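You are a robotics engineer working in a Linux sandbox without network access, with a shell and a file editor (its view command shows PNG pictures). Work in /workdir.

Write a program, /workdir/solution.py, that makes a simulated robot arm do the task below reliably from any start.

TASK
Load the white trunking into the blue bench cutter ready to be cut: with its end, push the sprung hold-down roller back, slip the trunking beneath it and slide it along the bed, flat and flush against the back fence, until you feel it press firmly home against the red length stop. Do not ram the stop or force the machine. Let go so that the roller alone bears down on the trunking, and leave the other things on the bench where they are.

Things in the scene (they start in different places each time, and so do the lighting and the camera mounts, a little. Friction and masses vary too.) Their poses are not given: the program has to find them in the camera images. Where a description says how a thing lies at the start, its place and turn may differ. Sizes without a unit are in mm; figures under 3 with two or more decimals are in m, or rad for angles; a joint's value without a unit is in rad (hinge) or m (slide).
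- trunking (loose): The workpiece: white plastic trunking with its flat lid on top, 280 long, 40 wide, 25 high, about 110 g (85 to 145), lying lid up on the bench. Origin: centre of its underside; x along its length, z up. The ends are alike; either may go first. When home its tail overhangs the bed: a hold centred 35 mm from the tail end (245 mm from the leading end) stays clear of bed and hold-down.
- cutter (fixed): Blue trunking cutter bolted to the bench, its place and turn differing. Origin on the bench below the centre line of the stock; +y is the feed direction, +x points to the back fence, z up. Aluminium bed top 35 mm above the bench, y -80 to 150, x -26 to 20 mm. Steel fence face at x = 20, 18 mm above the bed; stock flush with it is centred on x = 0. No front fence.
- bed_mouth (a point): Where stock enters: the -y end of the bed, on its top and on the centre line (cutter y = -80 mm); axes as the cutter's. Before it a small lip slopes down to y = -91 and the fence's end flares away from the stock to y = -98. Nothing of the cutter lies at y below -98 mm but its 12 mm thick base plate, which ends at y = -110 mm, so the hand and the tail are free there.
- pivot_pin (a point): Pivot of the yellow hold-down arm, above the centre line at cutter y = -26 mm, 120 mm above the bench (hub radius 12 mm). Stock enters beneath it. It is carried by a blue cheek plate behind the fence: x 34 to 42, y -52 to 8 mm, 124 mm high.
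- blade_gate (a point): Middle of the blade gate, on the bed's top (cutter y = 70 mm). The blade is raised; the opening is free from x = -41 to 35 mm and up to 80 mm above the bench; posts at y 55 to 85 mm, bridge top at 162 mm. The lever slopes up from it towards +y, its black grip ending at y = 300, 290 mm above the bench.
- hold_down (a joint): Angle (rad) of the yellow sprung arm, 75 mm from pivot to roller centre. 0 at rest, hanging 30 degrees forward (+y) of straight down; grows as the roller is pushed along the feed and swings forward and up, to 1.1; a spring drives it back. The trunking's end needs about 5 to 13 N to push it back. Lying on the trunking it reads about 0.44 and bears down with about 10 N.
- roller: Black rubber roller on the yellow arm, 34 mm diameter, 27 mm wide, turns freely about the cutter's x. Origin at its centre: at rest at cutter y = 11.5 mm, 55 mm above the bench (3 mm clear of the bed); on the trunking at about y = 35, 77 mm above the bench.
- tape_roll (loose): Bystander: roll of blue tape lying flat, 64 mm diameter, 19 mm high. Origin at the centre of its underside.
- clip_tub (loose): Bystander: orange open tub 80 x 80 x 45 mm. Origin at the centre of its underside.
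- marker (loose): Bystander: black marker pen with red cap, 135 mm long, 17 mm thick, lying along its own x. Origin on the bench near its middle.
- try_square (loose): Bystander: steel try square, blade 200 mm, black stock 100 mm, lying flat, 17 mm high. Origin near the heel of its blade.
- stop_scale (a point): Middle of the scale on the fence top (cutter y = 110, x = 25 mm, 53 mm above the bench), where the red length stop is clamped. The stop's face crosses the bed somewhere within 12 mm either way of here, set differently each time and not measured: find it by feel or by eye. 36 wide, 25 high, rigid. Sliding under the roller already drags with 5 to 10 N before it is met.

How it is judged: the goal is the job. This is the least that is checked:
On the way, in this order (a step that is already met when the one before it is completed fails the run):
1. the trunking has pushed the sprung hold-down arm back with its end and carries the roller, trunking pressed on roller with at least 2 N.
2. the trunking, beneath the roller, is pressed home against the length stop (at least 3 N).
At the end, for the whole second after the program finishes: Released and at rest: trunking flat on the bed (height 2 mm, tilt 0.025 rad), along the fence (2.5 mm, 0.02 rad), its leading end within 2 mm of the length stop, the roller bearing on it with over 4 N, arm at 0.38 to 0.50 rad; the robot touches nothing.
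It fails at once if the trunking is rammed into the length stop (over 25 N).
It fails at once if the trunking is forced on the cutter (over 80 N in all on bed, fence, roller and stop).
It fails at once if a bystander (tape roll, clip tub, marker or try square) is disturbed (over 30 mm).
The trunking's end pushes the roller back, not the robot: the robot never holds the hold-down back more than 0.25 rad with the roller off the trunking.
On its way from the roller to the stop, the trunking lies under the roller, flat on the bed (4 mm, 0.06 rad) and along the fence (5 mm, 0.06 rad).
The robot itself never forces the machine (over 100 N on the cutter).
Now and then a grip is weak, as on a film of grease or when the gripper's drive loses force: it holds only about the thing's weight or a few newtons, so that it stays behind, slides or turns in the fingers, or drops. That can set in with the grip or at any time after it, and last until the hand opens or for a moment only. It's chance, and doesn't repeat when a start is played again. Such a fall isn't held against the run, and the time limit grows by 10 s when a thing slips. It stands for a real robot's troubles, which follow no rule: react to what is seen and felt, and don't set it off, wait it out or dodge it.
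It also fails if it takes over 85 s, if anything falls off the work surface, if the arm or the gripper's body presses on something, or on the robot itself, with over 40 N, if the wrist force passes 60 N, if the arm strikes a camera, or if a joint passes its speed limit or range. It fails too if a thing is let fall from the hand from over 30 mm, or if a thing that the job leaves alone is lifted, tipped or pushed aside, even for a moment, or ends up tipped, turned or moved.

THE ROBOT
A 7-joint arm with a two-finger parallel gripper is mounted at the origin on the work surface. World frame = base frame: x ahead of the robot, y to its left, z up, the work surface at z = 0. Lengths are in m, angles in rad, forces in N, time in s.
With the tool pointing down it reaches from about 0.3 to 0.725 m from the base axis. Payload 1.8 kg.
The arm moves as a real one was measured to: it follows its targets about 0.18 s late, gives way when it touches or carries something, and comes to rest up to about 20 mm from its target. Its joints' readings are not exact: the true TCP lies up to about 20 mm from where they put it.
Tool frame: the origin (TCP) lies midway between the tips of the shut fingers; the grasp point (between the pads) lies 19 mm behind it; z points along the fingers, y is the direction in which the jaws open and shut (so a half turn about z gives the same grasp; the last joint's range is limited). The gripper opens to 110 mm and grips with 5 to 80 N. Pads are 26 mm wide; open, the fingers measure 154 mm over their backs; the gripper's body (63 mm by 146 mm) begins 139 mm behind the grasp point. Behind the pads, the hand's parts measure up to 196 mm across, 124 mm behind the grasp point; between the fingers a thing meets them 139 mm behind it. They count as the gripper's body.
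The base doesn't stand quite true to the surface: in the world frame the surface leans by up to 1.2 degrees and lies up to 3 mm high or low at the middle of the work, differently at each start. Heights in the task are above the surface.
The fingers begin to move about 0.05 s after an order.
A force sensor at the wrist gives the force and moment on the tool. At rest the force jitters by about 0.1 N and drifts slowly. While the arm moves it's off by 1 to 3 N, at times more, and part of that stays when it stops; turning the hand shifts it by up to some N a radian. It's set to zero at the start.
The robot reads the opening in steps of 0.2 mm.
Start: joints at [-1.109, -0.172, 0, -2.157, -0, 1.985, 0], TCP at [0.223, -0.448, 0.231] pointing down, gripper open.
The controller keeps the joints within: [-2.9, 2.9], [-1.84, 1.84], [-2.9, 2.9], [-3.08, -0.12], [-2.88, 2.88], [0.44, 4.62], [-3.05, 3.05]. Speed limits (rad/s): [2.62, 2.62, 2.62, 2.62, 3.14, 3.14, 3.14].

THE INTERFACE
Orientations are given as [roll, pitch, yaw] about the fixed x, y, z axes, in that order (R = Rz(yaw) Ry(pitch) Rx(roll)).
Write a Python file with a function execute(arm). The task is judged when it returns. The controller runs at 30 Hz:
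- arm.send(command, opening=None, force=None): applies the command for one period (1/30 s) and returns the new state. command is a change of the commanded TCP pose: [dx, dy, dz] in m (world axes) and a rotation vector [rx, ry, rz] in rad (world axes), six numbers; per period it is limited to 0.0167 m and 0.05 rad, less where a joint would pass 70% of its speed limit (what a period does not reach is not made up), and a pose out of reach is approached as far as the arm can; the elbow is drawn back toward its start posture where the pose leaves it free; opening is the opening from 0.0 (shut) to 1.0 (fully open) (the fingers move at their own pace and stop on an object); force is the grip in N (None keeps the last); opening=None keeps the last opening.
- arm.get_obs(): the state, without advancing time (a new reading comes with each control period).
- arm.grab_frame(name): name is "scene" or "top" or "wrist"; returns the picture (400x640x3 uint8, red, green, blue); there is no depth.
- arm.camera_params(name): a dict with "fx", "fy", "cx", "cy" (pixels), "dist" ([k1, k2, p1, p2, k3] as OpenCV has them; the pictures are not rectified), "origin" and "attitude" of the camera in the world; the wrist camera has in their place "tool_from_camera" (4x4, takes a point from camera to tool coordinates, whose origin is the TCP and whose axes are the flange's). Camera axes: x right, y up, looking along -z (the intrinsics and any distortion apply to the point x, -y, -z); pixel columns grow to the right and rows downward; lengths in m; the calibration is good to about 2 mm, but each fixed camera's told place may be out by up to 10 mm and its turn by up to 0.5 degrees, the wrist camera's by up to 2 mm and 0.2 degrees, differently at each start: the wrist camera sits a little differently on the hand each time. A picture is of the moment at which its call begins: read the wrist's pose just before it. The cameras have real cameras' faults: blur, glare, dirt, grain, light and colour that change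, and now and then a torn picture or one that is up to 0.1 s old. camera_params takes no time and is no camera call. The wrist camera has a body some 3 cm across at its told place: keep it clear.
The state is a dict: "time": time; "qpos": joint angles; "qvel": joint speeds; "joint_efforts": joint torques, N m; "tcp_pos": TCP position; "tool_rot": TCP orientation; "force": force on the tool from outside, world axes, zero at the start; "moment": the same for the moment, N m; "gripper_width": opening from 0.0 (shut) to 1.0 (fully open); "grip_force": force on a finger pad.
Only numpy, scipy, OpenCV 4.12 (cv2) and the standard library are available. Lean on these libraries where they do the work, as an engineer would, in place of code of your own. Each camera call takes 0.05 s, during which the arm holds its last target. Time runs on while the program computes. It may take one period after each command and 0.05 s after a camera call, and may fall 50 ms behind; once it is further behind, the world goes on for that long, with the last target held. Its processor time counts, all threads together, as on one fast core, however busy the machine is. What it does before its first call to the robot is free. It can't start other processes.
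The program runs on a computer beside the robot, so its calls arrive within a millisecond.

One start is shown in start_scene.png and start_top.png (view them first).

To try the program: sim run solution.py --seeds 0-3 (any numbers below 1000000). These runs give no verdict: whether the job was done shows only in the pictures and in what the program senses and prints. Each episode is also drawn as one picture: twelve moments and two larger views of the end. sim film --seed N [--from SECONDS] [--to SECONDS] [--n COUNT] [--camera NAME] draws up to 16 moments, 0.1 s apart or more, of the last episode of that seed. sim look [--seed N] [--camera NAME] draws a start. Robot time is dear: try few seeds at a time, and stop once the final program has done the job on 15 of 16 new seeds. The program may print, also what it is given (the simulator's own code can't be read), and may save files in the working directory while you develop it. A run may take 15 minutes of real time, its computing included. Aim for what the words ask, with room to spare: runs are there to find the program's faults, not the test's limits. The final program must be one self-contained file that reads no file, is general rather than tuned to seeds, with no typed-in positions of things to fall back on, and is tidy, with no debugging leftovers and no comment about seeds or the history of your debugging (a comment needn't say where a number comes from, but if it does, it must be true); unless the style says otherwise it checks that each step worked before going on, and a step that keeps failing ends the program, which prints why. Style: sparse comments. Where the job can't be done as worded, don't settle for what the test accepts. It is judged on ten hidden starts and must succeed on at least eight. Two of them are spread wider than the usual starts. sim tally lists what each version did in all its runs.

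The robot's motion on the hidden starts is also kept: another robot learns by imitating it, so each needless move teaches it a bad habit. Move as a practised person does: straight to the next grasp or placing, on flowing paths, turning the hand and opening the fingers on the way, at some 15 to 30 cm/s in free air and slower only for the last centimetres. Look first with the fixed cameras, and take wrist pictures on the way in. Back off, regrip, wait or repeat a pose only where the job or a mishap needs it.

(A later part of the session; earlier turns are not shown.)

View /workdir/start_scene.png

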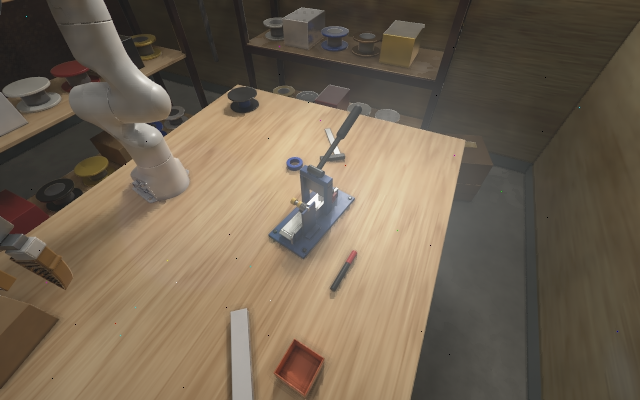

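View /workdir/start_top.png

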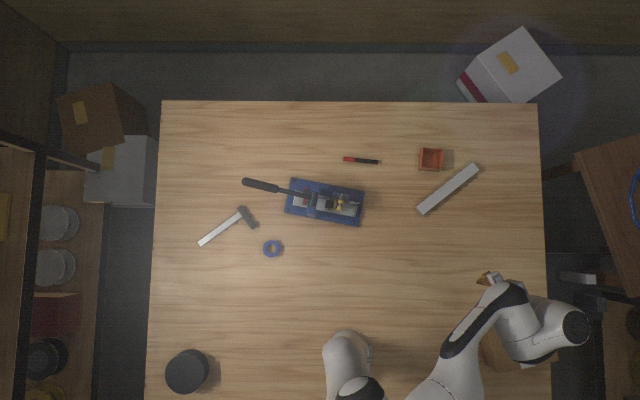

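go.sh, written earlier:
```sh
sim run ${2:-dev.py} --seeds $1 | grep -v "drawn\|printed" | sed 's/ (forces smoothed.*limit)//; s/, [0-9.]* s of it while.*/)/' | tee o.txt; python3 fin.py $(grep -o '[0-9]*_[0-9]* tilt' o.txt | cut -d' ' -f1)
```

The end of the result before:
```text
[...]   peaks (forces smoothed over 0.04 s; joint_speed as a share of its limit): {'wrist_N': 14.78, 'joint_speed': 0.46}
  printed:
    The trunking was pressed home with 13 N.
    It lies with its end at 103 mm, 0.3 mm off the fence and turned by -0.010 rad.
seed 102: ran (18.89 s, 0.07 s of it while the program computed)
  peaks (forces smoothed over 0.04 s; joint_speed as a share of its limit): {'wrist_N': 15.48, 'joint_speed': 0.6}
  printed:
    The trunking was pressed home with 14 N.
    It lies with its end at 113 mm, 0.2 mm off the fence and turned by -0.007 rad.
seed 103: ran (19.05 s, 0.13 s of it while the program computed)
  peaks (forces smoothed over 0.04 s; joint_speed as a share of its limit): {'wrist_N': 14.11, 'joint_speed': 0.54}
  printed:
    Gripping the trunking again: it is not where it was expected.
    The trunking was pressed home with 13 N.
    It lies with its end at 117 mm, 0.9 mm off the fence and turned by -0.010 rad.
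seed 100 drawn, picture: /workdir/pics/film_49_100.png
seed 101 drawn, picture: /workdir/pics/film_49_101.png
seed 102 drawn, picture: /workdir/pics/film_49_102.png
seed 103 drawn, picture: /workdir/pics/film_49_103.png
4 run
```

```bash
cd /workdir && rm -f d/run_*; sh go.sh 103; t=$(ls d/run_* | cut -c7-13); python3 an.py $t l 1.5 5 2 | cut -c1-200;  python3 an.py $t v 0 7 2
```

View /workdir/pics/a.png

View /workdir/pics/film_49_103.png

```text
seed 103: ran (17.92 s)
  peaks: {'wrist_N': 15.25, 'joint_speed': 0.54}
    The trunking was pressed home with 13 N.
    It lies with its end at 117 mm, 0.4 mm off the fence and turned by -0.011 rad.
    506_637 tilt 0.36 reach@0.3 close@3.1 carry@3.3 seat@5.8 feed@7.2 unload@14.3 let_go@14.7 withdraw@15.1
1 run
506_637 lead [ -1.1 117.2] mid x -1.4 yaw -2 | pressed y 117.2 push end 13.7 drag 6.6 padx [-1.9 -0.3] padz [35.9 37. ] Fx -3.7 Fz -1.1..2.5 v90 26 T 15.8
t ph | lead xyz, rot(pitch,roll,yaw) | err goal | trim | F | M
 1.51 reach    51.6 -398.4    6.6     8    9-1574 |   -16   -7   18   24   37 -135 |    1   2  -0  -7  -4   9 |    0.5   0.2  -0.2 |   0.33  0.45  0.04 w66.1 g0 s0.0 l0.0 pad -195.4   6.7
 1.57 reach    51.6 -398.4    6.6     8    9-1574 |   -22   -7   23   23   47 -168 |    1   2  -0  -7  -3   8 |   -0.6   0.1  -0.5 |   0.31  0.64  0.03 w66.1 g0 s0.0 l0.0 pad -195.4   6.7
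 1.64 reach    51.6 -398.4    6.6     8    9-1574 |   -21   -5   23   20   44 -155 |    0   2  -0  -7  -3   8 |   -0.9  -0.2   0.8 |   0.18  0.84 -0.00 w66.1 g0 s0.0 l0.0 pad -195.4   6.7
 1.71 reach    51.6 -398.4    6.6     8    9-1574 |   -17   -2   24   17   31 -125 |    0   2  -0  -7  -3   7 |   -0.2   0.1  -0.0 |   0.22  0.74  0.03 w66.1 g0 s0.0 l0.0 pad -195.4   6.7
 1.82 reach    48.5 -421.9    6.6    15   -1-1550 |   -10   17   25   17   23 -101 |    0   1  -0  -8  -2   6 |    0.5  -0.1  -0.4 |   0.15  0.71  0.04 w66.1 g0 s0.0 l0.0 pad -198.4   4.2
 1.89 reach    48.5 -421.9    6.6    15   -1-1550 |    -8   24   25   17   22  -84 |    0   1  -0  -8  -2   5 |   -1.0   0.7  -0.0 |   0.21  0.93  0.06 w66.1 g0 s0.0 l0.0 pad -198.4   4.2
 1.96 reach    48.5 -421.9    6.6    15   -1-1550 |    -5   27   26   16   11  -52 |    0   0  -0  -9  -1   4 |    0.5   0.4  -0.2 |   0.24  0.80  0.09 w66.1 g0 s0.0 l0.0 pad -198.4   4.2
 2.08 reach    42.2 -427.8    4.9    17    1-1569 |    -3   22   21   13   -2  -15 |   -0  -1  -1  -9   0   1 |   -0.1  -1.4   0.2 |   0.03  0.88  0.01 w66.1 g0 s0.0 l0.0 pad -204.8   2.4
 2.14 reach    42.2 -427.8    4.9    17    1-1569 |    -1   19   25   12   -3    0 |    0  -2  -1 -10   1  -0 |   -0.2  -0.7  -0.1 |  -0.01  0.96  0.01 w66.1 g0 s0.0 l0.0 pad -204.8   2.4
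 2.21 reach    42.2 -427.8    4.9    17    1-1569 |    -0   15   23   11   -2    2 |    0  -3  -1 -11   2  -1 |   -0.2  -0.1   0.4 |  -0.02  0.91 -0.01 w66.1 g0 s0.0 l0.0 pad -204.8   2.4
 2.27 reach    42.2 -427.8    4.9    17    1-1569 |    -1   12   20    9   -1   -0 |    0  -4  -1 -12   2  -2 |    0.4   0.5  -0.4 |  -0.00  0.90  0.03 w66.1 g0 s0.0 l0.0 pad -204.8   2.4
 2.39 reach    40.6 -427.9    5.4    14   -4-1576 |    -1    8   15   12    3    0 |    1  -5  -1 -13   2  -1 |   -0.5  -0.1  -0.4 |  -0.00  0.96  0.00 w66.1 g0 s0.0 l0.0 pad -206.4   2.7
 2.46 reach    40.6 -427.9    5.4    14   -4-1576 |    -2    7   13   14    6   -0 |    1  -5  -0 -14   1  -1 |   -0.6   0.3   0.0 |   0.06  0.95  0.04 w66.1 g0 s0.0 l0.0 pad -206.4   2.7
 2.52 reach    40.6 -427.9    5.4    14   -4-1576 |    -1    5   12   12    5   -3 |    2  -6  -0 -16  -0   0 |   -0.4   0.7   0.1 |   0.02  0.92  0.00 w66.1 g0 s0.0 l0.0 pad -206.4   2.7
 2.64 reach    41.5 -426.8    5.8    14   -5-1575 |    -1    5    9    8    4   -5 |    2  -7   0 -18  -2   2 |   -0.3   1.0  -0.0 |   0.06  0.90  0.03 w66.1 g0 s0.0 l0.0 pad -205.5   2.7
 2.71 reach    41.5 -426.8    5.8    14   -5-1575 |    -1    4   10    8    5   -4 |    3  -8   0 -19  -3   4 |   -0.4   0.6  -0.3 |   0.10  0.93  0.04 w66.1 g0 s0.0 l0.0 pad -205.5   2.7
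 2.77 reach    41.5 -426.8    5.8    14   -5-1575 |    -0    4    9    7    4   -4 |    3  -8   0 -20  -4   5 |   -0.2   0.7   0.4 |   0.08  0.91  0.03 w66.1 g0 s0.0 l0.0 pad -205.5   2.7
 2.84 reach    41.5 -426.8    5.8    14   -5-1575 |     0    4    8    5    2   -3 |    3  -9   0 -21  -4   6 |   -0.0   0.6   0.3 |   0.10  0.92  0.03 w66.1 g0 s0.0 l0.0 pad -205.5   2.7
 2.96 reach    42.1 -426.2    5.9    15   -6-1575 |     1    3    5    3    1   -0 |    3 -10   0 -22  -5   6 |   -0.2   0.8   0.1 |   0.10  0.92  0.03 w66.1 g0 s0.0 l0.0 pad -204.9   2.7
 3.02 reach    42.1 -426.2    5.9    15   -6-1575 |     0    2    3    3    1    0 |    3 -11   0 -22  -5   6 |   -0.2   0.9   0.3 |   0.08  0.93  0.05 w66.1 g0 s0.0 l0.0 pad -204.9   2.7
 3.09 close    42.1 -426.2    5.9    15   -6-1575 |     0    1    2    3    1    1 |    3 -11   0 -23  -5   6 |   -0.3   1.0  -0.1 |   0.08  0.94  0.04 w66.1 g0 s0.0 l0.0 pad -204.9   2.7
 3.16 close    42.1 -426.2    5.9    15   -6-1575 |     0    0    2    2    1    1 |    3 -11   0 -23  -5   6 |   -0.3   0.7   0.2 |   0.11  0.91  0.04 w56.8 g0 s0.0 l0.0 pad -204.9   2.7
 3.23 close    42.1 -426.2    5.9    15   -6-1575 |     0   -0    2    2    1    1 |    3 -11   0 -23  -5   6 |   -0.2   0.8   0.2 |   0.17  0.99  0.09 w37.4 g60 s0.0 l0.0 pad -204.9   2.7
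 3.34 carry    41.9 -425.6    0.6     1   10-1574 |     0   -0    2    1   -0    1 |    3 -11  -0 -23  -5   6 |   -0.5   0.9   0.5 |   0.15  1.07  0.08 w37.4 g60 s0.0 l0.0 pad -205.1   2.0
 3.41 carry    41.9 -425.7    0.7     2   10-1574 |     0   -0   -2    1   -1    1 |    3 -11  -0 -23  -5   5 |   -0.6   1.1   0.5 |   0.17  1.08  0.11 w37.4 g60 s0.0 l0.0 pad -205.1   2.0
 3.52 carry    42.1 -425.9    0.9     2   10-1575 |     0   -0   -6    2   -1    1 |    3 -11  -0 -24  -4   5 |   -0.3   0.9  -0.3 |   0.13  1.09  0.09 w37.4 g60 s0.0 l0.0 pad -204.9   2.2
 3.59 carry    42.4 -426.1    1.2     2   10-1575 |     1   -0  -17    1   -1    1 |    2 -10   0 -24  -4   5 |   -0.2   0.9  -0.5 |   0.12  1.12  0.07 w37.4 g60 s0.0 l0.0 pad -204.6   2.3
 3.71 carry    41.9 -426.5    2.1    -5    8-1567 |    -0   -3  -22   -5    2    4 |    2 -10   3 -23  -5   2 |   -0.4   1.1  -2.2 |   0.14  1.23  0.08 w37.4 g60 s0.0 l0.0 pad -205.1   4.2
 3.77 carry    41.7 -428.3    4.5   -12    5-1564 |    -4   -6  -33  -11    5  -20 |    2  -9   4 -21  -5   1 |   -0.0   0.7  -1.3 |   0.13  1.16  0.04 w37.4 g60 s0.0 l0.0 pad -205.2   7.2
 3.89 carry    42.0 -427.1   12.3   -24    5-1548 |    -6  -11  -31  -20   13  -30 |    3  -8   6 -17  -8   0 |   -0.8   0.3  -1.9 |   0.11  1.29  0.05 w37.4 g60 s0.0 l0.0 pad -204.9  16.9
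 3.96 carry    44.9 -424.9   21.7   -24    2-1538 |   -11  -14  -34  -22   11  -80 |    3  -7   7 -16  -9  -0 |   -0.6  -0.1  -0.5 |   0.02  1.13 -0.02 w37.4 g60 s0.0 l0.0 pad -201.9  25.7
 4.08 carry    50.9 -408.0   40.7   -16   -2-1487 |    -9  -12  -22  -19    4  -73 |    3  -6   7 -14  -9  -0 |   -0.6   1.4  -1.4 |   0.12  1.20  0.09 w37.4 g60 s0.0 l0.0 pad -195.3  43.1
 4.14 carry    55.5 -399.0   52.9   -10   -6-1460 |   -15  -15  -17  -18   -2 -133 |    3  -6   7 -13  -9  -0 |    0.3  -0.2   0.5 |  -0.01  1.07  0.02 w37.4 g60 s0.0 l0.0 pad -190.0  53.6
 4.26 carry    61.3 -377.2   68.0    -3   -6-1397 |   -13  -12   -4  -13   -5 -127 |    3  -6   7 -12  -9   0 |   -1.0   0.6  -0.3 |   0.00  1.22  0.09 w37.4 g60 s0.0 l0.0 pad -182.0  67.8
 4.33 carry    66.0 -364.9   74.7     1   -6-1361 |   -21  -15    2  -10   -7 -198 |    2  -6   7 -12  -9   1 |   -0.5   0.6   0.4 |  -0.11  1.04  0.04 w37.4 g60 s0.0 l0.0 pad -175.6  73.7
 4.44 carry    70.2 -333.6   81.1    -0   -9-1264 |   -19  -11    8  -12   -9 -168 |    2  -6   6 -11  -8   2 |   -0.8   0.6  -0.1 |  -0.17  1.23  0.09 w37.4 g60 s0.0 l0.0 pad -165.3  79.9
 4.51 carry    72.8 -315.9   83.5     2   -9-1210 |   -27  -13    9  -10  -10 -234 |    2  -6   6 -11  -8   2 |    0.2   0.7  -0.7 |  -0.23  1.05  0.06 w37.4 g60 s0.0 l0.0 pad -158.3  81.9
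 4.62 carry    73.8 -280.4   86.4     0  -12-1102 |   -25   -9   10  -11  -10 -193 |    2  -6   6 -11  -7   3 |   -0.7   1.6  -0.5 |  -0.35  1.23  0.11 w37.4 g60 s0.0 l0.0 pad -146.5  84.9
 4.69 carry    75.0 -263.2   86.4     1  -11-1042 |   -32  -12   11   -9  -10 -259 |    2  -6   6 -10  -7   3 |   -0.2   0.4  -1.0 |  -0.47  1.02  0.01 w37.4 g60 s0.0 l0.0 pad -138.2  84.9
 4.81 carry    70.2 -232.4   82.7    -2   -7 -914 |   -27   -9   10  -12   -8 -205 |    2  -6   5 -10  -7   3 |   -0.9   0.2  -0.5 |  -0.56  1.11  0.12 w37.4 g60 s0.0 l0.0 pad -125.4  82.5
 4.88 carry    69.9 -216.7   82.2    -1   -6 -851 |   -34  -13    8   -9   -7 -266 |    3  -6   5 -10  -6   4 |   -0.2   0.5  -1.7 |  -0.68  0.87  0.00 w37.4 g60 s0.0 l0.0 pad -115.8  82.0
 4.99 carry    63.2 -188.3   79.7    -6   -4 -727 |   -28  -10    7  -11   -6 -208 |    3  -6   5  -9  -6   4 |   -1.9   0.5  -0.9 |  -0.75  0.99  0.12 w37.4 g60 s0.0 l0.0 pad -101.0  80.6
 0.15  | C   512.2  107.9   35.1    0   -0  180 m 1.0 1.0 1.0 1.0 T  -291.4  -92.6  228.1    -6   963 m 1.0 1.0 1.0 1.0
 0.29  T  -289.9 -102.9  227.7   -22   966 m 1.0 0.8 0.0 0.0 | C   512.2  107.9   35.1    0   -0  180 m 0.0 0.0 0.0 0.0
 0.57  T  -284.3 -102.0  224.7   -21   955 m 1.0 0.8 0.0 0.0 | C   512.2  107.9   35.1    0   -0  180 m 0.0 0.0 0.0 0.0
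 0.86  T  -255.3  -94.5  200.7    35   868 m 1.0 0.8 0.0 0.0 | C   510.6   86.1   16.3    0   -0  186 m 1.0 1.0 0.0 0.0
 1.14  T  -215.0  -70.2  171.4   126   698 m 1.0 0.5 0.0 0.0 | C   507.6   79.5   22.3   -5   -4  190 m 1.0 1.0 0.0 1.0
 1.43  T  -172.5  -38.9  140.5   222   441 m 1.0 0.8 0.0 0.0 | C   507.3   77.1   24.4  -11   -1  193 m 1.0 1.0 0.0 1.0
 1.71  T  -127.1   23.2  117.2   307   212 m 1.0 1.0 1.0 1.0 | C   500.7   81.0   23.9  -14   -3  211 m 1.0 0.0 0.0 1.0
 1.99  T  -103.7   32.7   87.6   358    22 m 1.0 1.0 1.0 0.0 | C   503.3   79.3   21.8  -20    1  205 m 1.0 1.0 0.0 1.0
 2.27  T  -103.7   11.0   55.5   364   -10 m 1.0 1.0 1.0 1.0 | C   502.4   79.0   21.9  -20    5  204 m 1.0 1.0 0.0 1.0
 2.56  T  -107.6    4.1   29.7   356     3 m 1.0 0.0 1.0 1.0 | C   501.4   78.7   22.1  -21    6  205 m 1.0 0.0 0.0 1.0
 2.84  T  -106.6    3.2   15.9   358     3 m 1.0 0.0 1.0 1.0 | C   500.8   78.7   22.2  -21    7  205 m 1.0 0.0 0.0 1.0
 3.26  T  -106.4   -0.8   10.3   361    -2 m 1.0 0.0 1.0 1.0
 3.44  T  -106.4   -0.9   10.3   364    -2 m 1.0 0.0 1.0 1.0 | C   500.4   78.7   21.9  -21    7  205 m 1.0 0.0 0.0 1.0
 3.62  T  -106.3   -1.0   10.3   367    -2 m 1.0 0.0 1.0 1.0 | C   500.3   78.7   21.9  -22    7  205 m 1.0 0.0 0.0 1.0
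 3.81  T  -106.3   -1.0   10.3   369    -2 m 1.0 0.0 1.0 1.0 | C   500.6   78.7   21.9  -22    7  205 m 1.0 0.0 0.0 1.0
 3.99  T  -106.3   -0.9   10.3   366    -2 m 1.0 0.0 1.0 1.0 | C   501.4   78.6   21.9  -22    7  206 m 1.0 0.0 0.0 1.0
 4.17  T  -106.3   -0.9   10.3   366    -2 m 1.0 0.0 1.0 1.0 | C   502.5   78.7   22.1  -23    7  205 m 1.0 0.0 0.0 1.0
 4.36  T  -106.3   -0.9   10.3   367    -1 m 1.0 0.0 1.0 1.0 | C   503.2   78.6   22.0  -23    6  204 m 1.0 0.0 0.0 1.0
 4.54  T  -106.2   -1.0   10.3   370    -1 m 1.0 0.0 1.0 1.0 | C   502.2   75.8   19.9  -22    8  208 m 0.7 0.0 0.0 0.9
 4.72  T  -106.3   -1.0   10.3   368    -1 m 1.0 0.0 1.0 1.0 | C   504.3   78.4   21.3  -23    5  206 m 1.0 0.0 0.0 1.0
 4.91  T  -106.4   -1.0   10.3   357    -3 m 1.0 0.0 1.0 1.0 | C   503.8   79.0   22.1  -21    4  210 m 1.0 0.0 0.0 1.0
 5.09  T  -106.4   -1.0   10.3   355    -2 m 1.0 0.0 1.0 1.0 | C   506.7   79.3   20.6  -23    2  207 m 1.0 0.0 0.0 1.0
 5.28  T  -106.6   -1.0   10.3   348    -3 m 1.0 0.0 1.0 1.0 | C   510.1   79.9   18.6  -25   -3  205 m 1.0 0.0 0.0 1.0
 5.46  T  -106.6   -1.1   10.3   352    -4 m 1.0 0.0 1.0 1.0 | C   511.8   77.7   22.0  -25   -5  204 m 1.0 1.0 0.0 1.0
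 5.64  T  -106.8   -1.1   10.3   347    -4 m 1.0 0.0 1.0 1.0 | C   513.1   77.9   22.0  -27   -6  202 m 1.0 1.0 0.0 1.0
 5.83  T  -106.6   -1.0   10.3   341    -4 m 1.0 0.0 1.0 1.0 | C   513.9   77.9   21.9  -28   -8  200 m 1.0 1.0 0.0 1.0
 6.01  T  -106.6   -1.1   10.3   343    -4 m 1.0 0.0 1.0 1.0 | C   514.2   78.1   21.7  -30   -9  198 m 1.0 1.0 0.0 1.0
 6.19  T  -106.6   -1.1   10.3   342    -4 m 1.0 0.0 1.0 1.0 | C   513.8   78.1   21.5  -31  -10  198 m 1.0 1.0 0.0 1.0
 6.38  T  -106.6   -1.1   10.3   339    -4 m 1.0 0.0 1.0 1.0 | C   514.0   78.3   21.4  -32  -11  197 m 1.0 1.0 0.0 1.0
 6.56  T  -106.6   -1.0   10.3   335    -4 m 1.0 0.0 1.0 1.0 | C   512.5   79.9   21.8  -32  -11  197 m 1.0 1.0 0.0 1.0
 6.74  T  -106.7   -1.0   10.3   333    -4 m 1.0 0.0 1.0 1.0 | C   514.2   80.0   21.8  -33  -12  196 m 1.0 1.0 0.0 1.0
 6.92  T  -106.8   -0.9   10.3   342    -3 m 1.0 0.0 1.0 1.0 | C   514.3   80.0   22.1  -33  -13  196 m 1.0 1.0 0.0 1.0
```

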